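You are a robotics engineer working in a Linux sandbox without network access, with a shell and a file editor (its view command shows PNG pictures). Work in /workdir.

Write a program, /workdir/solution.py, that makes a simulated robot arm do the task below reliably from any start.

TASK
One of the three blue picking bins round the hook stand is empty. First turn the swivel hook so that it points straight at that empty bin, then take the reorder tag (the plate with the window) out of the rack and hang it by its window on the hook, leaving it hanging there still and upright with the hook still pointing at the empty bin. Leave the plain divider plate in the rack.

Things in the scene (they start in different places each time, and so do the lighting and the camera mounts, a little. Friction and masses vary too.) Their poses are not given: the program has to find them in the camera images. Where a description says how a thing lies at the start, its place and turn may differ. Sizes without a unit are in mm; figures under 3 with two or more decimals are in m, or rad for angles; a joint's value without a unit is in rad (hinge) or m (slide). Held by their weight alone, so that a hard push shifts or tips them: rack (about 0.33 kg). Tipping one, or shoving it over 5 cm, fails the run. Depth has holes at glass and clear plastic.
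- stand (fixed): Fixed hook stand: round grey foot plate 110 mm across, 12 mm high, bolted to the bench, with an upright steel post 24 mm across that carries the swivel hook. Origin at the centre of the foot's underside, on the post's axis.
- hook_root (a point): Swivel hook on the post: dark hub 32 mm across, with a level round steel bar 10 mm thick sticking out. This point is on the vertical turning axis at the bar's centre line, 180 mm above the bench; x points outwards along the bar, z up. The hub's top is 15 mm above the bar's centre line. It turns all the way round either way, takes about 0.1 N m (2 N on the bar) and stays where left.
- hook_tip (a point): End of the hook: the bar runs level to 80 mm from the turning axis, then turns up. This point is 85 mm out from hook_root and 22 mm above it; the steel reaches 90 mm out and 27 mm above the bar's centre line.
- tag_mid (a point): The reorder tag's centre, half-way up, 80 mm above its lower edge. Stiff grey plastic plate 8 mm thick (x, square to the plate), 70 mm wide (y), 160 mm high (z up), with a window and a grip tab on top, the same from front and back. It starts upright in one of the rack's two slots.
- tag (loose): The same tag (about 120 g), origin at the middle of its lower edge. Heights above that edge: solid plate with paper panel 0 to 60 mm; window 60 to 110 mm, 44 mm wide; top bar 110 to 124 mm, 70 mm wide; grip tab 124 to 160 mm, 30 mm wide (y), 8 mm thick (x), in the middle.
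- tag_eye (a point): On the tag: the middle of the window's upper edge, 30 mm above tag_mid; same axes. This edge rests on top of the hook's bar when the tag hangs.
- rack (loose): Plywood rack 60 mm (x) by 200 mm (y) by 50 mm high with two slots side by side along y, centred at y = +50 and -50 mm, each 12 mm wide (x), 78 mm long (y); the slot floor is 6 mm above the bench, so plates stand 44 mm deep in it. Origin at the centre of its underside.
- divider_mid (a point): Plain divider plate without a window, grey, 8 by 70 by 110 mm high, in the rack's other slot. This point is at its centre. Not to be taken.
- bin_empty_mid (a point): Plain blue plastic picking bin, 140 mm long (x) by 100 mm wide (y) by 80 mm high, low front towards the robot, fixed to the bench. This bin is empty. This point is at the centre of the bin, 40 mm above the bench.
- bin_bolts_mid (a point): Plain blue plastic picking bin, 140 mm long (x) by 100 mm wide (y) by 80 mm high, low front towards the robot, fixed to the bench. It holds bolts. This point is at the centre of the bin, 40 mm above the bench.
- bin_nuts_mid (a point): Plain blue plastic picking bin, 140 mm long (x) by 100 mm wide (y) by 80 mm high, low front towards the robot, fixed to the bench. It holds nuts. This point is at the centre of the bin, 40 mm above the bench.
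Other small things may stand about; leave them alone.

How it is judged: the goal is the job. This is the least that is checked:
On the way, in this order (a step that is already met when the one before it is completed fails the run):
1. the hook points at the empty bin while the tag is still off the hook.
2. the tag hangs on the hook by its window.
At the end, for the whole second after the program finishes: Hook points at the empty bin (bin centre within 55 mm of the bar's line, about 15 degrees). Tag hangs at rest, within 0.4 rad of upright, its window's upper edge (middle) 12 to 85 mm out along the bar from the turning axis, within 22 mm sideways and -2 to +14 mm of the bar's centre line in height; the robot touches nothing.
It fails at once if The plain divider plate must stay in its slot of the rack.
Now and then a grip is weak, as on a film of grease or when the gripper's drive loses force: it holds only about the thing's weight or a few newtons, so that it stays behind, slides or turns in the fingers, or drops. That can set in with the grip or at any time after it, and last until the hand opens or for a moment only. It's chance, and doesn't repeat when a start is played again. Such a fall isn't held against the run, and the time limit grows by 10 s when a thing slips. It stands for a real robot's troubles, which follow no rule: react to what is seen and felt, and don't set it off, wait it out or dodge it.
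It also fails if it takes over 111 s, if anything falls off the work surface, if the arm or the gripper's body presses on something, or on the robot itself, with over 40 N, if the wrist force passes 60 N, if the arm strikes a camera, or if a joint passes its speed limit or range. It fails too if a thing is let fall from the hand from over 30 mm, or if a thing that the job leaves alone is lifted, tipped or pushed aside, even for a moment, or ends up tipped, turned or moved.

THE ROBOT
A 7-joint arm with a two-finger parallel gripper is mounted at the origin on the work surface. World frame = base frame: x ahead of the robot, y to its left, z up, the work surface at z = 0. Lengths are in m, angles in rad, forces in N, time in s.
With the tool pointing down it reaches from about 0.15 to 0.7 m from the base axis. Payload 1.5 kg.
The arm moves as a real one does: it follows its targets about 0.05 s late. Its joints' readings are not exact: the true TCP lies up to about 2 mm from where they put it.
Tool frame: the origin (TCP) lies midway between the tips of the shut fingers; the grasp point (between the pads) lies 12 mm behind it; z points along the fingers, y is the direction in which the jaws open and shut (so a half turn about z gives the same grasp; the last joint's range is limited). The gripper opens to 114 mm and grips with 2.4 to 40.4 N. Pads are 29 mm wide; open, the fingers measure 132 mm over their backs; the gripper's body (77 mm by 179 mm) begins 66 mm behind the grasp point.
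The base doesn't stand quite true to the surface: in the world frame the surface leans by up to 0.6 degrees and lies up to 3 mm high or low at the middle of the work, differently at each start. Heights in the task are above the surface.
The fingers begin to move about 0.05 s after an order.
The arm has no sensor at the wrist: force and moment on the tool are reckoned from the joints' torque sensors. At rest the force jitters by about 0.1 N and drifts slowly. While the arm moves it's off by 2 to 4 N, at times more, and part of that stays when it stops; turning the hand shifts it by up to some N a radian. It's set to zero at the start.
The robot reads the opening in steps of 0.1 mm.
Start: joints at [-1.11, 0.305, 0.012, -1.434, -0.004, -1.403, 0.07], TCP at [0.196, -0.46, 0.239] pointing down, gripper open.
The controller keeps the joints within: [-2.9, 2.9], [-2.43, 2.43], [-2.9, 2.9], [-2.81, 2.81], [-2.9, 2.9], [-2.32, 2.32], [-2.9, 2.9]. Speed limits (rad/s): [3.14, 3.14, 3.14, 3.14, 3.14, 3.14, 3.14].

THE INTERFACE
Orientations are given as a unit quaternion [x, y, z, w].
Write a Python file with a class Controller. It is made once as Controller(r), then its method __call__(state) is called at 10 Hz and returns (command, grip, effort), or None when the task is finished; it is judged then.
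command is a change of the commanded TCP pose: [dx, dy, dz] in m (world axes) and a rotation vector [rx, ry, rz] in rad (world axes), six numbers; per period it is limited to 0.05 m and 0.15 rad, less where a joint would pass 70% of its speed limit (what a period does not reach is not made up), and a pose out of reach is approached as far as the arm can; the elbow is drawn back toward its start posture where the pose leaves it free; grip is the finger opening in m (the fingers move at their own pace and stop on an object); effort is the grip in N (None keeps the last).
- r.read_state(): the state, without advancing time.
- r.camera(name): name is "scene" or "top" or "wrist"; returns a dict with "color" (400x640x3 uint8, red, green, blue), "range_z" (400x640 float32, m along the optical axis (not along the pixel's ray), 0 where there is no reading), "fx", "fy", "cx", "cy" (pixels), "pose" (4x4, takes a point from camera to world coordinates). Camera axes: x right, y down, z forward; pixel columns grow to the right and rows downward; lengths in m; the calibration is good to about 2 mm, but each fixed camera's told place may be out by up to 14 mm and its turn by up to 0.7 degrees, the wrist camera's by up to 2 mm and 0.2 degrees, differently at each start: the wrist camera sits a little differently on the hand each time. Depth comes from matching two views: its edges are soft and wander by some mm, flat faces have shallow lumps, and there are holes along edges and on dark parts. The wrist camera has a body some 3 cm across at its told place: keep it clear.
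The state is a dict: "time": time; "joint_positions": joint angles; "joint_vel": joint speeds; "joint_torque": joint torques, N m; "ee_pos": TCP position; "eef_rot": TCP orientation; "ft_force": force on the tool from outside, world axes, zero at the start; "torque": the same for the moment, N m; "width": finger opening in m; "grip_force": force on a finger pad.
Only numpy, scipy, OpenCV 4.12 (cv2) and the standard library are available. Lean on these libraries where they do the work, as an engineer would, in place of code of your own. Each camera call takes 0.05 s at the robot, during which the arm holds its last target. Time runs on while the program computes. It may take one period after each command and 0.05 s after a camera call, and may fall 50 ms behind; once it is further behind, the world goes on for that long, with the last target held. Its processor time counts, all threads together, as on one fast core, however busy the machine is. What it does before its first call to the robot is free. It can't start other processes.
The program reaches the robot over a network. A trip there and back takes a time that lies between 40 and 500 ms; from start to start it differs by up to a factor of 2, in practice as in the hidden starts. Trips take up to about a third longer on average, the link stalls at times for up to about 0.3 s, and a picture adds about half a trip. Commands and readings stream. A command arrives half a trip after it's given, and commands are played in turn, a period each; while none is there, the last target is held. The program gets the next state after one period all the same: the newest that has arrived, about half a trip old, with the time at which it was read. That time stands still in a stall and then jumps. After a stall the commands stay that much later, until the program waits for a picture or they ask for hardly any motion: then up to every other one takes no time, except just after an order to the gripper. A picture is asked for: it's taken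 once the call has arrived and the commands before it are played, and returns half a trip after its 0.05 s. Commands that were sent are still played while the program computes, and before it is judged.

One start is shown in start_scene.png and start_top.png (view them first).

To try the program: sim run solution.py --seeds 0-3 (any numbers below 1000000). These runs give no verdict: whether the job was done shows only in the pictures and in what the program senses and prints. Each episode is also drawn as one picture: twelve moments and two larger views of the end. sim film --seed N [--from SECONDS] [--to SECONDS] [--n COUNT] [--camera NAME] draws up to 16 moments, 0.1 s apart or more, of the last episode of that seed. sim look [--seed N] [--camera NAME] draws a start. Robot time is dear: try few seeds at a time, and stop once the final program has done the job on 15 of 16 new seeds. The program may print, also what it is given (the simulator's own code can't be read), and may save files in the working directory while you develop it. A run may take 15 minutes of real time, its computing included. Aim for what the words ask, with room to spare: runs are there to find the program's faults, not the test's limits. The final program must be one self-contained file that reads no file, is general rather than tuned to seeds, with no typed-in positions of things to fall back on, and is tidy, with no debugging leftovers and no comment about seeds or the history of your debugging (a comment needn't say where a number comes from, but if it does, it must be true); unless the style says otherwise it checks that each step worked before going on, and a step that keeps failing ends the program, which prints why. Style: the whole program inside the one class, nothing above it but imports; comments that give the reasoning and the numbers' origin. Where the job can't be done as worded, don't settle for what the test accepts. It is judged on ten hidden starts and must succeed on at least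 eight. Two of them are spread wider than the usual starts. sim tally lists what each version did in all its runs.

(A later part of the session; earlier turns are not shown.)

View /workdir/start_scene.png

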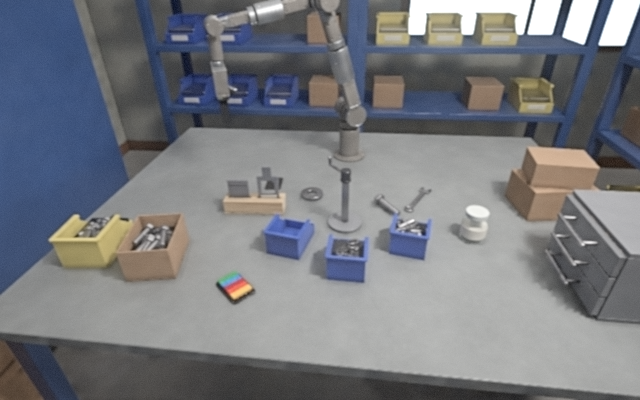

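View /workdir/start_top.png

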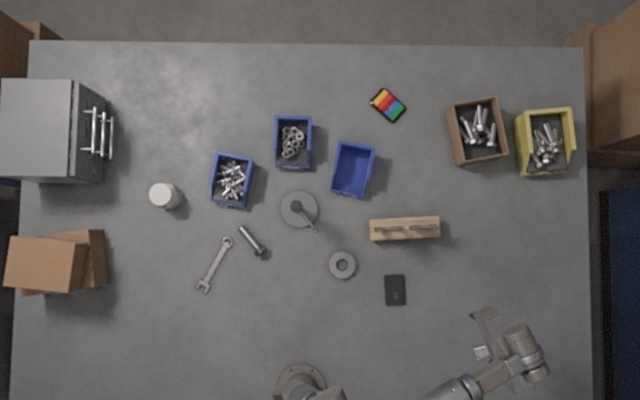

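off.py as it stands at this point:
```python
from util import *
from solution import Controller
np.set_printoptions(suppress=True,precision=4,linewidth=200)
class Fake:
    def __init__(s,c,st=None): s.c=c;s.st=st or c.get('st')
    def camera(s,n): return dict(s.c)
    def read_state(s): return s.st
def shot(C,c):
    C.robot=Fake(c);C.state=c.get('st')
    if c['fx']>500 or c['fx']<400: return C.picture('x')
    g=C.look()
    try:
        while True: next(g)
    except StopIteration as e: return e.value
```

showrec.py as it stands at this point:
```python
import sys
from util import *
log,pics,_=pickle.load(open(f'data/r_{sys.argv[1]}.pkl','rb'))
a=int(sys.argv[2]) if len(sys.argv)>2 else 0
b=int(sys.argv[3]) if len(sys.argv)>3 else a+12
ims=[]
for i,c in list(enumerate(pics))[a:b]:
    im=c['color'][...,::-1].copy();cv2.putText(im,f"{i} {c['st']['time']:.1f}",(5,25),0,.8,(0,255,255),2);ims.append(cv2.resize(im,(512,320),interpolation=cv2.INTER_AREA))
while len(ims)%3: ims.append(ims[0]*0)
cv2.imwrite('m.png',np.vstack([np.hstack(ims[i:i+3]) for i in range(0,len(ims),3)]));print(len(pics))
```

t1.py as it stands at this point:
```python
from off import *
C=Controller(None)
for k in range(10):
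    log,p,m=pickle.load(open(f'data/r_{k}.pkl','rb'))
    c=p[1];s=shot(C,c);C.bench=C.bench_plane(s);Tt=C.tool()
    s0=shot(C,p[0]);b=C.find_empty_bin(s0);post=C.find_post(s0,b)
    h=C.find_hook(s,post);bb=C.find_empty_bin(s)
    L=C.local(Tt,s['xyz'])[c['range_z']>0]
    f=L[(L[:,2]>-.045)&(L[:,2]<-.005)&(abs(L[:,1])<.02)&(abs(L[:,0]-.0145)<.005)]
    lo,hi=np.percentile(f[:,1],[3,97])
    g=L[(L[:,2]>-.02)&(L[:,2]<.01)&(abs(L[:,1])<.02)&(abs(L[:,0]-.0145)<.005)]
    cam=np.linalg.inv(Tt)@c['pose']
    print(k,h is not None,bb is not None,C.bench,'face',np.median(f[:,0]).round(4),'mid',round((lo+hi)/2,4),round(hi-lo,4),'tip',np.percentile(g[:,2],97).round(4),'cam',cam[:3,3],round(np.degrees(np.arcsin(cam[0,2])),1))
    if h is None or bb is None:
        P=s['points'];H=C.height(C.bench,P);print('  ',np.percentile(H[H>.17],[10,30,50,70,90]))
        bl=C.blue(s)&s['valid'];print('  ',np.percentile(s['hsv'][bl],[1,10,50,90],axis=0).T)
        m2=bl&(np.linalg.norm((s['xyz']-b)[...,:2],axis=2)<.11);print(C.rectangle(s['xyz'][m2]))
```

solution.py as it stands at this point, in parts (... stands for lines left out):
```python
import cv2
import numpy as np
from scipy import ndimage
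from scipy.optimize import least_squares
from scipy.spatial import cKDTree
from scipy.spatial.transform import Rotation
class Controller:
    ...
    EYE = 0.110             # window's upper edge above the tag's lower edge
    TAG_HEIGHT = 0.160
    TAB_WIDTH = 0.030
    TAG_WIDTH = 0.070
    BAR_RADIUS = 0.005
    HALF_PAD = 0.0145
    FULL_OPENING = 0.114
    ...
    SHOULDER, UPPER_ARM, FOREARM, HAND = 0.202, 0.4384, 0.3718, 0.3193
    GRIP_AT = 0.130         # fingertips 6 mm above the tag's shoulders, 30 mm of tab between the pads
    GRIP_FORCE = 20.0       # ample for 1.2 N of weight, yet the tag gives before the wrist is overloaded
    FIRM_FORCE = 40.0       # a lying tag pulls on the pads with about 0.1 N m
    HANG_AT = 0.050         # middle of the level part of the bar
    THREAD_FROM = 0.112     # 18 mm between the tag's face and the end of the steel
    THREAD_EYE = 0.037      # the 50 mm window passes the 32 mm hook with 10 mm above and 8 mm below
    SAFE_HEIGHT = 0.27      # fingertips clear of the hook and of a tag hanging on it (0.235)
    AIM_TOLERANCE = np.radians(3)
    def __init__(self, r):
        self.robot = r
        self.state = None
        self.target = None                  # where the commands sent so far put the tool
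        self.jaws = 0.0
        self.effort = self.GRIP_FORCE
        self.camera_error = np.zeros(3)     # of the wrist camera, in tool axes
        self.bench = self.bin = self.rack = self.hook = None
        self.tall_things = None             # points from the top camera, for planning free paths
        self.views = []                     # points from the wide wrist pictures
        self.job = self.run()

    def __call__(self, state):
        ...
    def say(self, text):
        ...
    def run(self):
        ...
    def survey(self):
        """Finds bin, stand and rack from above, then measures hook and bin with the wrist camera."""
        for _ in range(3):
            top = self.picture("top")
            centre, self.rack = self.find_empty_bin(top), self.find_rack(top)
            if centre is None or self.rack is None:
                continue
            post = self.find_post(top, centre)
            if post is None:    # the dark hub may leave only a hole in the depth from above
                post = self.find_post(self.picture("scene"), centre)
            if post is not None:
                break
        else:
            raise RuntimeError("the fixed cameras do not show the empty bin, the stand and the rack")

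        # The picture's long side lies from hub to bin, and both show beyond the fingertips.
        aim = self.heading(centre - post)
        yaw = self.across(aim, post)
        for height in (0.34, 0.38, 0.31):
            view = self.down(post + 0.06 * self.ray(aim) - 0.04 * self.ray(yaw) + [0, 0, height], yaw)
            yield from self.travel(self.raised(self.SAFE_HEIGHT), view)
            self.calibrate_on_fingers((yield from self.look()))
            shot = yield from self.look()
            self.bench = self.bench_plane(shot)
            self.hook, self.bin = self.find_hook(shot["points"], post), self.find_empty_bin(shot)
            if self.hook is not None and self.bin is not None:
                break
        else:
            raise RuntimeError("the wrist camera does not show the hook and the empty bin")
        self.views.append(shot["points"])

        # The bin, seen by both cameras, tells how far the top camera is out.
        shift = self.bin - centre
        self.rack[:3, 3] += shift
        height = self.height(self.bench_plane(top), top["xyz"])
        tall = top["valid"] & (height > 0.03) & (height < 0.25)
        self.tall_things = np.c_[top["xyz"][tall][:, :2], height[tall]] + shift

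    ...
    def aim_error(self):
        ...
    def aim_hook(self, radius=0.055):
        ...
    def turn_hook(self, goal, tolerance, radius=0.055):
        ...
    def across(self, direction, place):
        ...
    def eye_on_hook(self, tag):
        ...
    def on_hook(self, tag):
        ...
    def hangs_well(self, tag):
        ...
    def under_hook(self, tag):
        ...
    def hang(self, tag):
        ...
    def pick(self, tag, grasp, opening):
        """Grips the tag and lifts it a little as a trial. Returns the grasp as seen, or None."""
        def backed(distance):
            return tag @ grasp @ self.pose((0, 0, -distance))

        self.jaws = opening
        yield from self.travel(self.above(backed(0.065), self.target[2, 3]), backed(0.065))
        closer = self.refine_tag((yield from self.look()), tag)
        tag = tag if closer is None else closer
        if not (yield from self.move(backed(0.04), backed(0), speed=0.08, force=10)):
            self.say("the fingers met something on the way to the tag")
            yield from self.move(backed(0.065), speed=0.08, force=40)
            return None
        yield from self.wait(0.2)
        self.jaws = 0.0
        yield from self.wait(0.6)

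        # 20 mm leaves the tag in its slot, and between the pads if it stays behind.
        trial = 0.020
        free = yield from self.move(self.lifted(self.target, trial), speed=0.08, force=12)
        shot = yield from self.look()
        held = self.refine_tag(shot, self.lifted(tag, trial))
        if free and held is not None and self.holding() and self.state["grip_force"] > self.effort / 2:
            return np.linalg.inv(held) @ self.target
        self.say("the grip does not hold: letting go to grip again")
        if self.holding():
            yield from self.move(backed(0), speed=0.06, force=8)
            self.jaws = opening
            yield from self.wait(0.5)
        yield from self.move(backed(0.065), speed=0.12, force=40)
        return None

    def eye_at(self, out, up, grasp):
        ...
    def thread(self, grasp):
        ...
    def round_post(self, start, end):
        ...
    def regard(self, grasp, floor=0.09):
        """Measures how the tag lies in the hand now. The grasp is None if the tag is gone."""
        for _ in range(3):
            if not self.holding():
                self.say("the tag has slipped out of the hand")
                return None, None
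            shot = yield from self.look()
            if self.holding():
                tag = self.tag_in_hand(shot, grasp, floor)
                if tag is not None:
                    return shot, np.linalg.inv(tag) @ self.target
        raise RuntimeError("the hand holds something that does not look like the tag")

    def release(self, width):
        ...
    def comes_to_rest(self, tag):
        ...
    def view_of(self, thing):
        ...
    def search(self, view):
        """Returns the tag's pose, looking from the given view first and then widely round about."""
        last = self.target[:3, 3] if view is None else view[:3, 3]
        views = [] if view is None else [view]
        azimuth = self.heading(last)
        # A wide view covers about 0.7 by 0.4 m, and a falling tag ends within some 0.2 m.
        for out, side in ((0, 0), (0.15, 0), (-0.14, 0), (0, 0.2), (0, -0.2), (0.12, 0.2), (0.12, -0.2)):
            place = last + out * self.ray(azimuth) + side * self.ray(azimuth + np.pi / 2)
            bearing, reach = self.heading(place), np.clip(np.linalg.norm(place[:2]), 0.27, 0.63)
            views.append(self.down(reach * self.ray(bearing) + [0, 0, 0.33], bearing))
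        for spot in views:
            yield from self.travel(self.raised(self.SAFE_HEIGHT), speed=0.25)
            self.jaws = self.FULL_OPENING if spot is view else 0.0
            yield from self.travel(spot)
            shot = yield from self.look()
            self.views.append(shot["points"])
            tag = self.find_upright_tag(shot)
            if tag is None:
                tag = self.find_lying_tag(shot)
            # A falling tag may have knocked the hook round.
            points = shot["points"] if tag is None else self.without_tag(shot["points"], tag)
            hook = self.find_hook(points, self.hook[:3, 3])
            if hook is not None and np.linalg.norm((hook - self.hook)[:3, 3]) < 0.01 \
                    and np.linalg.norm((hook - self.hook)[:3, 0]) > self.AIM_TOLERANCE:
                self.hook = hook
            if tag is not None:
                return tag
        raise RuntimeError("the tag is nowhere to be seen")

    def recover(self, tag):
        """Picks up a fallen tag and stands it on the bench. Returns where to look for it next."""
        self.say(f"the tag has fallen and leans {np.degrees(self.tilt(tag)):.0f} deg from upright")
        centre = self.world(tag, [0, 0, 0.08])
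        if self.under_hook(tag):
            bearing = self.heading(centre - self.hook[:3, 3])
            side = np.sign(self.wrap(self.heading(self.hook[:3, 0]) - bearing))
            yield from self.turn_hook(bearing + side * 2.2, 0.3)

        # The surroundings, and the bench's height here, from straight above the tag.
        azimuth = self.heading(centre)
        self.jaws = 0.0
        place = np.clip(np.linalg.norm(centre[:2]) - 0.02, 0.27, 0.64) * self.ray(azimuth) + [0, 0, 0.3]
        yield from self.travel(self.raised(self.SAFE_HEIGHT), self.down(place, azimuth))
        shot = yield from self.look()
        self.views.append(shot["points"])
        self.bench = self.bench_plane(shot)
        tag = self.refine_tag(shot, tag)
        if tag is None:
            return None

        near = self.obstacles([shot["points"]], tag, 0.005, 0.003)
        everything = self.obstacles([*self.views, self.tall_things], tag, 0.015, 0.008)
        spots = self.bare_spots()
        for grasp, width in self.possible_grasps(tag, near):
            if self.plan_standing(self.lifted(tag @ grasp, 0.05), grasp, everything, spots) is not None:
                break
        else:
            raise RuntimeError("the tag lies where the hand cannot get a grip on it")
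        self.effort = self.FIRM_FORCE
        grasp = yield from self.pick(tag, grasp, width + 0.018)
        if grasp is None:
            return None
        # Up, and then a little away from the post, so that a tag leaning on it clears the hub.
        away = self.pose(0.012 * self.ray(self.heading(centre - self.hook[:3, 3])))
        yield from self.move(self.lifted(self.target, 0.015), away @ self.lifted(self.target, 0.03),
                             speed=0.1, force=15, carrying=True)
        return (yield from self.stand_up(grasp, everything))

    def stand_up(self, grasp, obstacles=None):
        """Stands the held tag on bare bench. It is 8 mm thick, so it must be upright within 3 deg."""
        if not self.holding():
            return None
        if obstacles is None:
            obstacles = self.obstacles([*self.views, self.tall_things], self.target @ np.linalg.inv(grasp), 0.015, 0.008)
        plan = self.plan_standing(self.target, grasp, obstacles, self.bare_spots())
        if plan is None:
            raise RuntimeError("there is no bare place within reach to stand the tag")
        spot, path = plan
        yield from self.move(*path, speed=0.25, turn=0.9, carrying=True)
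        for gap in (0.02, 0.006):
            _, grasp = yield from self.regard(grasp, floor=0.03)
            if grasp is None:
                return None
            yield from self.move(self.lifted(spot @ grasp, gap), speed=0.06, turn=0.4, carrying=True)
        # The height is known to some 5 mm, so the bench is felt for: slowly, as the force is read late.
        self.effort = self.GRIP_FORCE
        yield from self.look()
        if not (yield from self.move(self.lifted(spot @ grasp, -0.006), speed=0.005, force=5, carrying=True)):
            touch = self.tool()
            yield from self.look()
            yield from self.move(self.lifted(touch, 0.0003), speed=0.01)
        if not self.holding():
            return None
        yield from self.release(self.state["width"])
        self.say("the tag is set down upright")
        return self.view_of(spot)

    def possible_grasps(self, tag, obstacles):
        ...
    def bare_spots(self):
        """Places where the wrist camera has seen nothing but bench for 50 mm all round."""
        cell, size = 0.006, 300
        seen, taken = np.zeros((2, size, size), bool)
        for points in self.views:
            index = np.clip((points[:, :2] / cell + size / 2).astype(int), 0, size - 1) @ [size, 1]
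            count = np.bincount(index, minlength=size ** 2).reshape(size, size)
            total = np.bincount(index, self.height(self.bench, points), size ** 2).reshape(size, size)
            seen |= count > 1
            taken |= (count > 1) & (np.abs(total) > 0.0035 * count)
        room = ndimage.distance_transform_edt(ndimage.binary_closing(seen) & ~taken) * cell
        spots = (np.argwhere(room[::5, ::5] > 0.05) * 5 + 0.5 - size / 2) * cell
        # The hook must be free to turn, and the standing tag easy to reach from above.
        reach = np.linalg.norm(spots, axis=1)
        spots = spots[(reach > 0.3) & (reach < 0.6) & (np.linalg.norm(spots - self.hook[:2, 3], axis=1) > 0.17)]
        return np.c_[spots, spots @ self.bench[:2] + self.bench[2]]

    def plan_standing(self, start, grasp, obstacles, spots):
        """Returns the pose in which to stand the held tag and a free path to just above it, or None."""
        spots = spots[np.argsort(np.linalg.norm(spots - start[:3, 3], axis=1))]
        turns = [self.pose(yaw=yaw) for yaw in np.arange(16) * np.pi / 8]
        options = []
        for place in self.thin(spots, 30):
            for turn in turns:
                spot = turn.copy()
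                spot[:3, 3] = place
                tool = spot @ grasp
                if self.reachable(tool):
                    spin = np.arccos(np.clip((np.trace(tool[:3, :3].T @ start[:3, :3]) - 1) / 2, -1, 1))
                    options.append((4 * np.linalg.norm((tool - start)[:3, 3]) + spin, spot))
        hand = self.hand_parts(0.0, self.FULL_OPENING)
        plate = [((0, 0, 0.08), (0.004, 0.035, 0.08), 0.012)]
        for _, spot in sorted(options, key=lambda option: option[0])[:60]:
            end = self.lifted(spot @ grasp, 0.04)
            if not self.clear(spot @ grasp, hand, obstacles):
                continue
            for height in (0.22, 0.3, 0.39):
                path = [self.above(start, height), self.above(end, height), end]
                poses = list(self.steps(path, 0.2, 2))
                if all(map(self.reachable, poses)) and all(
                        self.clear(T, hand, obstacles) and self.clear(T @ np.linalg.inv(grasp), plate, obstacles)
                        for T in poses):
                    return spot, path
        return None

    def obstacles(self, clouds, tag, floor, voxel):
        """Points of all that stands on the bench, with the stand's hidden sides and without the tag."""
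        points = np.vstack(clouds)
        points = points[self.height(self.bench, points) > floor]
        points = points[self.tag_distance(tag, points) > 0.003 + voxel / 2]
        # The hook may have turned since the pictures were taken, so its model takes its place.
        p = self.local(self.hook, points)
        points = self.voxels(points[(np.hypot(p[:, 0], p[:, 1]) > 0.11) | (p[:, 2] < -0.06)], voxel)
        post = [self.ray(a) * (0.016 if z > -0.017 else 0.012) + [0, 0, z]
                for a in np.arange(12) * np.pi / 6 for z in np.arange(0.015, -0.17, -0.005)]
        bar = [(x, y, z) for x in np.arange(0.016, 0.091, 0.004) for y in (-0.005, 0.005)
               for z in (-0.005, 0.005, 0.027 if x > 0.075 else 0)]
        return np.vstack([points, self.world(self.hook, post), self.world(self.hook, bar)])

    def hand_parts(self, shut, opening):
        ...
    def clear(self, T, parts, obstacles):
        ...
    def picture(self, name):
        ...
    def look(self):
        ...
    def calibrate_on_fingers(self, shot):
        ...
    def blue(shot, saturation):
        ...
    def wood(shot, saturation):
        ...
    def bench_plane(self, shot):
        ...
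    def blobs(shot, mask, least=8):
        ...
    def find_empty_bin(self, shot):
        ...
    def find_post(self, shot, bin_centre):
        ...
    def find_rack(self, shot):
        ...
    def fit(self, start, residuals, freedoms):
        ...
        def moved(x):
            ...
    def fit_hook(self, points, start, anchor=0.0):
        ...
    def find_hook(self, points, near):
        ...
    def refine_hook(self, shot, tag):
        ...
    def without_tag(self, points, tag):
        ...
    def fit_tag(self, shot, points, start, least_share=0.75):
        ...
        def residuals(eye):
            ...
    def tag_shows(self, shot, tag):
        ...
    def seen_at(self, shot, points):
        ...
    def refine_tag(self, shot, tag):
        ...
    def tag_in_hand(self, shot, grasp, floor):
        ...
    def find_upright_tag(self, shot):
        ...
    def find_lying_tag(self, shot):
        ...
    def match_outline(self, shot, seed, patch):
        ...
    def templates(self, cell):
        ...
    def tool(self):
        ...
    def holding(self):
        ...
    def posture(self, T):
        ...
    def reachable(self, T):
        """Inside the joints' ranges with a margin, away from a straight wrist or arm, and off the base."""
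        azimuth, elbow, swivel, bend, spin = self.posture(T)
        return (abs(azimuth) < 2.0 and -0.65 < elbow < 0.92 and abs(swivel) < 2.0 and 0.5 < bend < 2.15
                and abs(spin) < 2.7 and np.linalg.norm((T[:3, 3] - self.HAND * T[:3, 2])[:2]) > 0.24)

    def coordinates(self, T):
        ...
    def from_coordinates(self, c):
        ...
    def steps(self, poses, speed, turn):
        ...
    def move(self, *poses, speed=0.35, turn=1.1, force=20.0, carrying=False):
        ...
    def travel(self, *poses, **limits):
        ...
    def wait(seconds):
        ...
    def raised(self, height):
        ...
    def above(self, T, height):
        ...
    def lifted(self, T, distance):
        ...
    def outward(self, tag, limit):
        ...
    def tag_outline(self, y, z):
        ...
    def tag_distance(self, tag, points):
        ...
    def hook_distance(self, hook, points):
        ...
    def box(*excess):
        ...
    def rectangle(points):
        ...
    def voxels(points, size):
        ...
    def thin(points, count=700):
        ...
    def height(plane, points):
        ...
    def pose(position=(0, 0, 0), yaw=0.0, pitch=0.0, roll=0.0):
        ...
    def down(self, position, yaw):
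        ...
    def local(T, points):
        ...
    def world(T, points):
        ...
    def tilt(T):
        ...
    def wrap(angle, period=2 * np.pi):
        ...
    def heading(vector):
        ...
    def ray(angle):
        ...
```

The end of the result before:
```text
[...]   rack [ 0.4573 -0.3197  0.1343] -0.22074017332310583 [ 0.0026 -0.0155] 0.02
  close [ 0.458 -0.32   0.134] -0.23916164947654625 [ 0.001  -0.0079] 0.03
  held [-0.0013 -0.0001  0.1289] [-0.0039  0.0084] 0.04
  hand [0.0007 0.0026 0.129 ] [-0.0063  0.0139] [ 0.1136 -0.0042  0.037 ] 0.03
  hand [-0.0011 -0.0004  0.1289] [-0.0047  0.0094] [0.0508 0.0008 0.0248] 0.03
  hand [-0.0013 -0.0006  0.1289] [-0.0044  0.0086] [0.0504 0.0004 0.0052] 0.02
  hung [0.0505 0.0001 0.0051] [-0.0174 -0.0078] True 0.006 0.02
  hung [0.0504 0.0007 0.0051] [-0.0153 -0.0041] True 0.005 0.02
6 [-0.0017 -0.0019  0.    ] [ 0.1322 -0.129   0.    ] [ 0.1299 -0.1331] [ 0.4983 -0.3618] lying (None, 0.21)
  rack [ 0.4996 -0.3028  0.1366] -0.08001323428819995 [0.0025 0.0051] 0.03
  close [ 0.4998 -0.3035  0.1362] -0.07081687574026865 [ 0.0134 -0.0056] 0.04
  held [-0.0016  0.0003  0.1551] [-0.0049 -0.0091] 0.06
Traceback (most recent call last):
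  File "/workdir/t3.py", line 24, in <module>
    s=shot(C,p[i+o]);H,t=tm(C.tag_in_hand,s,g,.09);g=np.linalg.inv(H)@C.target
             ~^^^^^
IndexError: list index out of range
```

```bash
cd /workdir; python3 - <<'E'
s=open('solution.py').read()
def rep(a,b):
    global s
    assert s.count(a)==1,a
    s=s.replace(a,b)
rep('''        if free and held is not None and self.holding() and self.state["grip_force"] > self.effort / 2:
            return np.linalg.inv(held) @ self.target
''','''        came_along = held is not None and np.linalg.norm((np.linalg.inv(held) @ self.target - grasp)[:3, 3]) < 0.008
        if free and came_along and self.holding() and self.state["grip_force"] > self.effort / 2:
            return self.grasp_on(held)
''')
rep('''                    return shot, np.linalg.inv(tag) @ self.target
        raise RuntimeError("the hand holds something that does not look like the tag")
''','''                    return shot, self.grasp_on(tag)
        raise RuntimeError("the hand holds something that does not look like the tag")

    def grasp_on(self, tag):
        """The grasp on a measured tag. The pads square and centre its edges better than the camera can tell."""
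        grasp = np.linalg.inv(tag) @ self.target
        if abs(grasp[1, 1]) > np.cos(0.1):
            y, z = np.array([0, np.sign(grasp[1, 1]), 0]), grasp[:3, 2] * [1, 0, 1]
            z /= np.linalg.norm(z)
            grasp[:3, :3] = np.c_[np.cross(y, z), y, z]
            grasp[1, 3] = 0
        return grasp
''')
open('solution.py','w').write(s)
E
cat > t5.py <<'E'
from off import *
import time
rng=np.random.default_rng(1)
for k in (0,1,4,8):
    C=Controller(None)
    log,p,m=pickle.load(open(f'data/r_{k}.pkl','rb'));C.bench,C.hook=m['bench'],m['hook']
    top=shot(C,p[0]);height=C.height(C.bench_plane(top),top['xyz']);tall=top["valid"] & (height > 0.03) & (height < 0.25)
    s=shot(C,p[1]);C.tall_things=np.c_[top["xyz"][tall][:, :2], height[tall]]+C.find_empty_bin(s)-C.find_empty_bin(top)
    C.jaws=.1;C.views=[s['points'],shot(C,p[3])['points']]
    t=time.process_time();spots=C.bare_spots();print(k,len(spots),time.process_time()-t)
    for i in range(8):
        c=spots[rng.integers(len(spots))];yaw=i*np.pi/4
        tag=C.pose(c+[0,0,.004],yaw,np.pi/2)@C.pose((0,0,-.08))
        t=time.process_time()
        near=C.obstacles(C.views,tag,.005,.003);ev=C.obstacles([*C.views,C.tall_things],tag,.015,.008);t1=time.process_time()
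        pl=None;n=0
        for g,w in C.possible_grasps(tag,near):
            n+=1;pl=C.plan_standing(C.lifted(tag@g,.05),g,ev,spots)
            if pl: break
        print(' ',c[:2],round(yaw,1),len(near),len(ev),n,round(t1-t,2),round(time.process_time()-t1,2),end=' ')
        print(None if not pl else (w,g[:3,3],g[:3,2],pl[0][:2,3],pl[1][0][2,3],np.array(C.posture(pl[0]@g)).round(2),round((pl[0]@g)[2,0])))
E
OMP_NUM_THREADS=1 python3 t5.py
```

```text
0 22 0.028192702000000014
  [ 0.423 -0.027] 0.0 15589 11277 1 0.07 0.12 (0.03, array([ 0.003 , -0.    ,  0.1435]), array([ 1., -0., -0.]), array([0.453, 0.363]), np.float64(0.22), array([ 1.25, -0.2 , -1.51,  1.6 ,  2.68]), 1)
  [0.423 0.363] 0.8 15614 11277 1 0.06 0.13 (0.07, array([ 0.003 , -0.    ,  0.1085]), array([ 1., -0., -0.]), array([0.423, 0.393]), np.float64(0.22), array([ 1.32, -0.12, -1.44,  1.63,  2.69]), 1)
  [ 0.483 -0.027] 1.6 15599 11277 1 0.05 0.1 (0.03, array([ 0.003 , -0.    ,  0.1435]), array([ 1.,  0., -0.]), array([0.333, 0.003]), np.float64(0.22000000000000003), array([-0.75, -0.36,  0.85,  1.81,  0.26]), -1)
  [ 0.573 -0.177] 2.4 15615 11277 0 0.05 0.13 None
  [0.273 0.153] 3.1 15612 11277 0 0.06 0.1 None
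  [0.303 0.063] 3.9 15604 11277 0 0.05 0.1 None
  [ 0.543 -0.177] 4.7 15615 11277 0 0.06 0.13 None
  [ 0.573 -0.177] 5.5 15615 11277 1 0.05 0.17 (0.03, array([ 0.003 , -0.    ,  0.1435]), array([ 1., -0., -0.]), array([0.453, 0.363]), np.float64(0.3), array([ 1.25, -0.2 , -1.51,  1.6 ,  2.68]), 1)
1 55 0.02644752600000011
  [0.243 0.183] 0.0 13528 11574 1 0.05 0.09 (0.03, array([ 0.003 , -0.    ,  0.1435]), array([ 1.,  0., -0.]), array([0.303, 0.273]), np.float64(0.22), array([ 1.54, -0.53, -1.21,  1.65, -0.21]), -1)
  [0.243 0.303] 0.8 13496 11574 1 0.05 0.12 (0.03, array([-0.0043,  0.    ,  0.1286]), array([ 0.866, -0.   , -0.5  ]), array([0.213, 0.333]), np.float64(0.22), array([ 1.77, -0.63, -1.13,  1.22,  2.59]), 1)
  [ 0.513 -0.087] 1.6 13530 11574 1 0.06 0.09 (0.03, array([ 0.003 , -0.    ,  0.1435]), array([ 1.,  0., -0.]), array([ 0.543, -0.057]), np.float64(0.22), array([-0.6 ,  0.33,  1.13,  1.99,  0.71]), -1)
  [ 0.303 -0.147] 2.4 13524 11574 0 0.05 0.1 None
  [0.243 0.243] 3.1 13530 11574 1 0.05 0.19 (0.07, array([ 0.003 , -0.    ,  0.1085]), array([ 1.,  0., -0.]), array([0.213, 0.243]), np.float64(0.22), array([ 1.4 , -0.08, -0.62,  1.98, -0.28]), -1)
  [ 0.513 -0.147] 3.9 13530 11574 0 0.05 0.12 None
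  [0.243 0.213] 4.7 13530 11574 0 0.05 0.09 None
  [ 0.303 -0.177] 5.5 13529 11574 0 0.05 0.11 None
4 23 0.027561690999999833
  [0.363 0.213] 0.0 13961 11163 1 0.05 0.1 (0.03, array([ 0.003 , -0.    ,  0.1435]), array([ 1.,  0., -0.]), array([0.393, 0.213]), np.float64(0.21999999999999997), array([ 1.28, -0.63, -1.47,  1.58, -0.12]), -1)
  [0.363 0.153] 0.8 13961 11163 2 0.06 0.17 (0.03, array([-0.0008,  0.    ,  0.1411]), array([ 0.9659, -0.    , -0.2588]), array([0.333, 0.213]), np.float64(0.22), array([-0.16, -0.37,  0.97,  1.61, -2.69]), 1)
  [ 0.303 -0.057] 1.6 13949 11163 1 0.06 0.12 (0.03, array([-0.0043,  0.    ,  0.1286]), array([ 0.866,  0.   , -0.5  ]), array([0.303, 0.003]), np.float64(0.22), array([-0.74, -0.47,  0.69,  1.51,  0.45]), -1)
  [0.273 0.153] 2.4 13961 11163 1 0.05 0.11 (0.03, array([-0.0073,  0.    ,  0.1257]), array([ 0.7071, -0.    , -0.7071]), array([0.273, 0.153]), np.float64(0.22), array([-0.03, -0.35,  0.51,  1.47, -2.61]), 1)
  [ 0.393 -0.207] 3.1 13953 11163 1 0.06 0.1 (0.03, array([ 0.003 , -0.    ,  0.1435]), array([ 1.,  0., -0.]), array([ 0.393, -0.207]), np.float64(0.22), array([ 0.27, -0.49, -1.31,  1.64, -0.24]), -1)
  [ 0.393 -0.267] 3.9 13958 11163 1 0.05 0.18 (0.07, array([-0.0043,  0.    ,  0.0936]), array([ 0.866,  0.   , -0.5  ]), array([ 0.363, -0.327]), np.float64(0.22), array([-0.14, -0.31, -1.06,  1.29, -0.64]), -1)
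  [ 0.393 -0.207] 4.7 13958 11163 1 0.06 0.09 (0.03, array([ 0.003 , -0.    ,  0.1435]), array([ 1.,  0., -0.]), array([ 0.393, -0.267]), np.float64(0.22), array([ 0.12, -0.52, -1.45,  1.6 , -0.22]), -1)
  [0.363 0.153] 5.5 13958 11163 1 0.05 0.14 (0.07, array([ 0.003 , -0.    ,  0.1085]), array([ 1.,  0., -0.]), array([0.363, 0.153]), np.float64(0.22), array([ 1.22, -0.49, -1.15,  1.64, -0.15]), -1)
8 26 0.021040711999999573
  [ 0.543 -0.177] 0.0 13891 10969 2 0.05 0.3 None
  [0.303 0.153] 0.8 13789 10969 2 0.05 0.22 (0.07, array([-0.0008,  0.    ,  0.1061]), array([ 0.9659, -0.    , -0.2588]), array([0.393, 0.243]), np.float64(0.22000000000000003), array([ 1.21, -0.27, -1.08,  1.54,  2.68]), 1)
  [ 0.333 -0.297] 1.6 13900 10969 0 0.05 0.11 None
  [ 0.543 -0.207] 2.4 13901 10969 0 0.05 0.11 None
  [0.273 0.153] 3.1 13900 10969 0 0.06 0.1 None
  [0.303 0.123] 3.9 13858 10969 0 0.06 0.1 None
  [0.273 0.153] 4.7 13900 10969 0 0.05 0.1 None
  [ 0.333 -0.297] 5.5 13888 10969 0 0.06 0.12 None
```

```bash
cd /workdir; python3 - <<'E'
s=open('solution.py').read()
def rep(a,b):
    global s
    assert s.count(a)==1,a
    s=s.replace(a,b)
rep("-0.65 < elbow < 0.92","-0.82 < elbow < 0.93")
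rep("[:2]) > 0.24)","[:2]) > 0.2)")
rep('''                    options.append((4 * np.linalg.norm((tool - start)[:3, 3]) + spin, spot))
''','''                    strain = max(0.0, abs(self.posture(tool)[4]) - 2.2)     # the last joint near its stop
                    options.append((4 * np.linalg.norm((tool - start)[:3, 3]) + spin + 2 * strain, spot))
''')
open('solution.py','w').write(s)
E
cat > t6.py <<'E'
from off import *
ims=[]
for k in (0,4,8):
    C=Controller(None)
    log,p,m=pickle.load(open(f'data/r_{k}.pkl','rb'));C.bench,C.hook=m['bench'],m['hook']
    s=shot(C,p[1]);C.jaws=.1;C.views=[s['points'],shot(C,p[3])['points']]
    im=np.zeros((600,450,3),np.uint8)
    for P in C.views:
        H=C.height(C.bench,P);i=np.clip((P[:,1]+.6)*500,0,599).astype(int);j=np.clip(P[:,0]*500,0,449).astype(int)
        im[i,j]=cv2.applyColorMap(np.clip((H+.005)/.015*255,0,255).astype(np.uint8),cv2.COLORMAP_TURBO)[:,0]
    for q in C.bare_spots(): cv2.circle(im,(int(q[0]*500),int((q[1]+.6)*500)),3,(255,255,255),-1)
    ims.append(im)
cv2.imwrite('m.png',np.hstack(ims))
E
python3 t6.py
```

View /workdir/m.png

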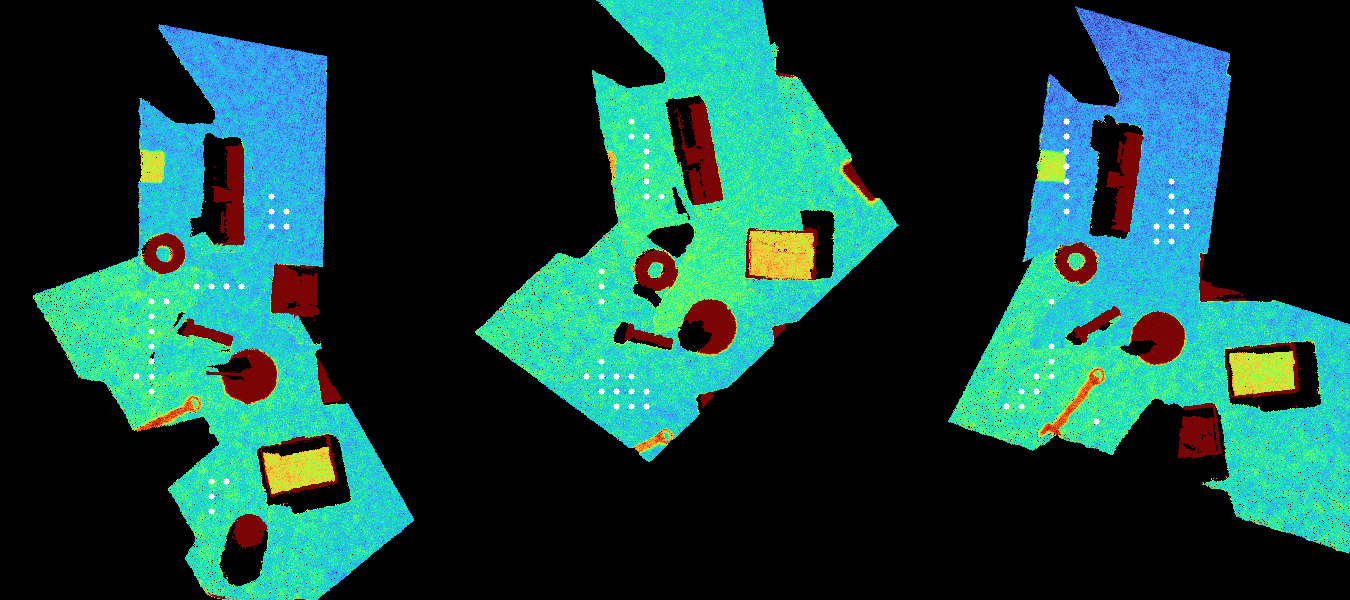

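```bash
cd /workdir; python3 - <<'E'
s=open('solution.py').read()
def rep(a,b,n=1):
    global s
    assert s.count(a)==n,a
    s=s.replace(a,b)
rep('self.views.append(shot["points"])','self.remember(shot)',3)
rep('''        self.tall_things = None             # points from the top camera, for planning free paths
        self.views = []                     # points from the wide wrist pictures
''','''        self.tall_things = None             # x, y and height above the bench, from the top camera
        self.views = []                     # the same from each wide wrist picture
''')
rep('''        near = self.obstacles([shot["points"]], tag, 0.005, 0.003)
        everything = self.obstacles([*self.views, self.tall_things], tag, 0.015, 0.008)
''','''        near, everything = self.obstacles(shot["points"], tag, 0.005, 0.003), self.surroundings(tag)
''')
rep('''self.obstacles([*self.views, self.tall_things], self.target @ np.linalg.inv(grasp), 0.015, 0.008)''','''self.surroundings(self.target @ np.linalg.inv(grasp))''')
rep('''np.bincount(index, self.height(self.bench, points), size ** 2)''','''np.bincount(index, points[:, 2], size ** 2)''')
rep('(np.abs(total) > 0.0035 * count)','(np.abs(total) > 0.0028 * count)')
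rep('(reach > 0.3) & (reach < 0.6)','(reach > 0.27) & (reach < 0.62)')
rep('''    def obstacles(self, clouds, tag, floor, voxel):''','''    def remember(self, shot):
        """Each picture is levelled on its own bench plane, as the camera's tilt error turns with the hand."""
        points = shot["points"]
        self.views.append(np.c_[points[:, :2], self.height(self.bench_plane(shot), points)])

    def surroundings(self, tag):
        points = np.vstack([*self.views, self.tall_things])
        points[:, 2] += points[:, :2] @ self.bench[:2] + self.bench[2]
        return self.obstacles(points, tag, 0.015, 0.008)

    def obstacles(self, points, tag, floor, voxel):''')
rep('''        points = np.vstack(clouds)
''','')
open('solution.py','w').write(s)
E
cat > inj.py <<'E'
_B2=Controller
class Controller(_B2):
    left=None
    def __call__(s,st):
        out=super().__call__(st)
        if out is None: return None
        if s.left is None and s.jaws==0 and st['grip_force']>10 and abs(st['width']-.03)<.002:
            d=np.linalg.norm((s.target-s.hook)[:2,3]);z=s.target[2,3]
            if {'A':z>.225,'B':d<.25,'B2':d<.17,'C':d<.118 and z<.24,'D':d<.075}[MODE]: s.left=3;s.say('INJECT')
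        if s.left: s.left-=1;return out[0],.036,out[2]
        return out
E
cat > go.sh <<'E'
#!/bin/bash
# go.sh MODE SEEDS
if [ $1 = N ]; then cat solution.py rec.py > dev_$1.py; else (cat solution.py rec.py; echo "MODE='$1'"; cat inj.py) > dev_$1.py; fi
sim run dev_$1.py --seeds $2
E
chmod +x go.sh; ./go.sh B 5; ./go.sh C 11
```

```text
seed 5: ran (69.33 s, 1.32 s of it while the program computed)
  peaks (forces smoothed over 0.04 s; joint_speed as a share of its limit): {'wrist_N': 7.15, 'joint_speed': 0.4}
  printed:
     11.7 s  the hook points at the empty bin, -2.7 deg off
     18.7 s  the tag is in the hand
     20.5 s  INJECT
     21.5 s  the tag has slipped out of the hand
     23.8 s  the tag has fallen and leans 90 deg from upright
     46.2 s  the tag is set down upright
     55.8 s  the tag is in the hand
     67.8 s  done: the tag hangs still, hook -2.7 deg off the bin
    saved 10
seed 5 drawn, picture: /workdir/pics/film_14_5.png
1 run
seed 11: ran (41.04 s, 1.17 s of it while the program computed)
  peaks (forces smoothed over 0.04 s; joint_speed as a share of its limit): {'wrist_N': 4.96, 'joint_speed': 0.39}
  printed:
     17.4 s  the hook points at the empty bin, -2.3 deg off
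     25.3 s  the tag is in the hand
     27.9 s  INJECT
     28.9 s  the tag has slipped out of the hand
     30.6 s  the tag has fallen and leans 91 deg from upright
     39.4 s  giving up: the tag lies where the hand cannot get a grip on it
    saved 11
seed 11 drawn, picture: /workdir/pics/film_15_11.png
1 run
```

View /workdir/pics/film_14_5.png

```bash
cd /workdir; python3 showrec.py 11 10 19; cp m.png m2.png; python3 showrec.py 10 8 20; sim film --seed 5 --from 24 --to 54 --n 16
```

View /workdir/m.png

View /workdir/m2.png

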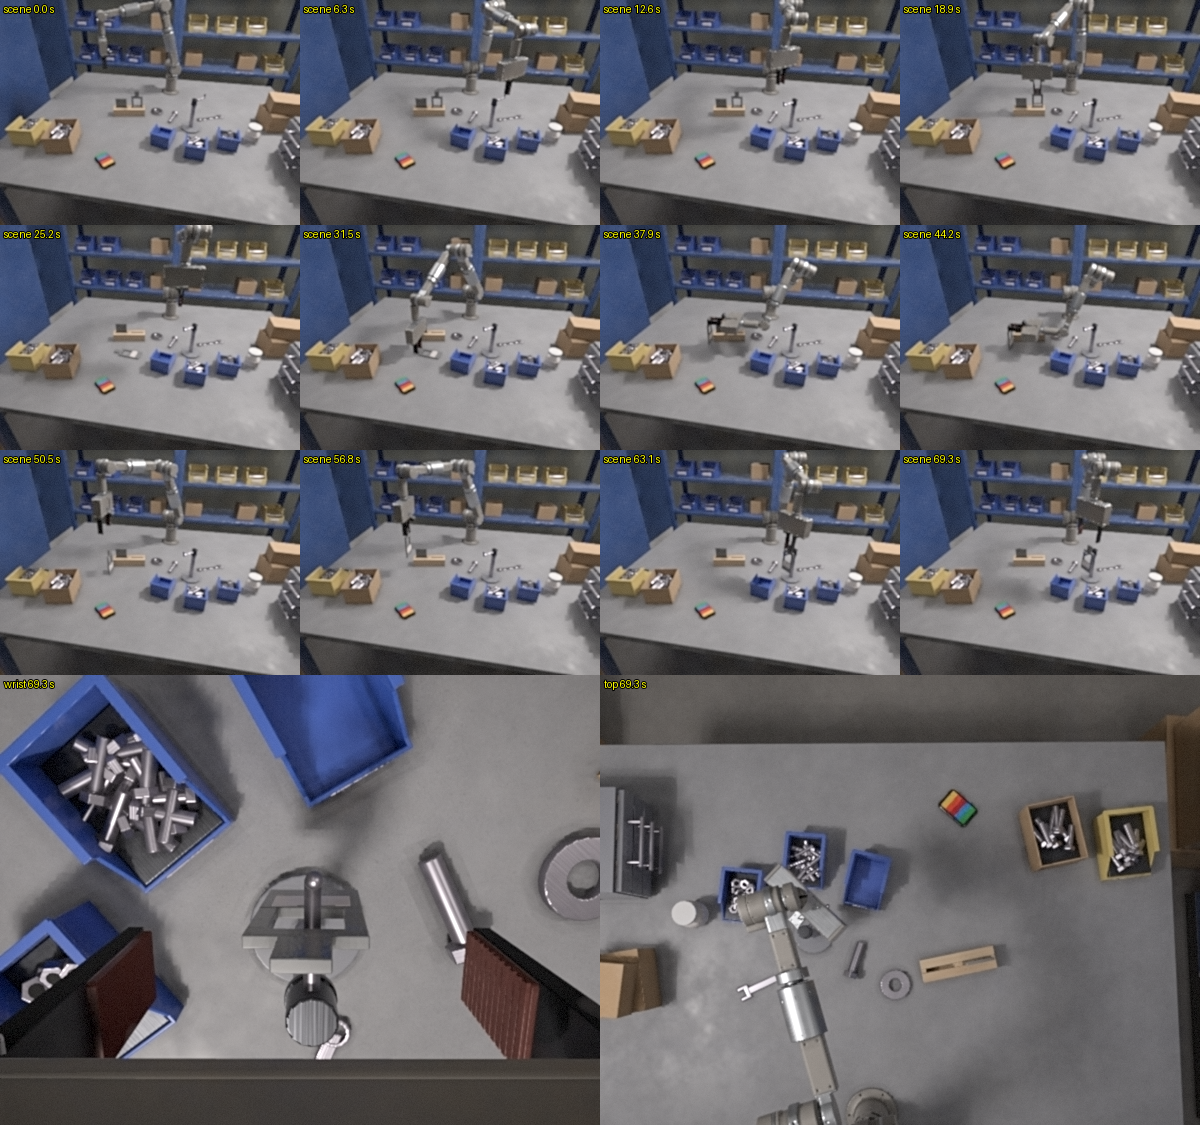

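```text
15
25
picture: /workdir/pics/part_0_5.png
```

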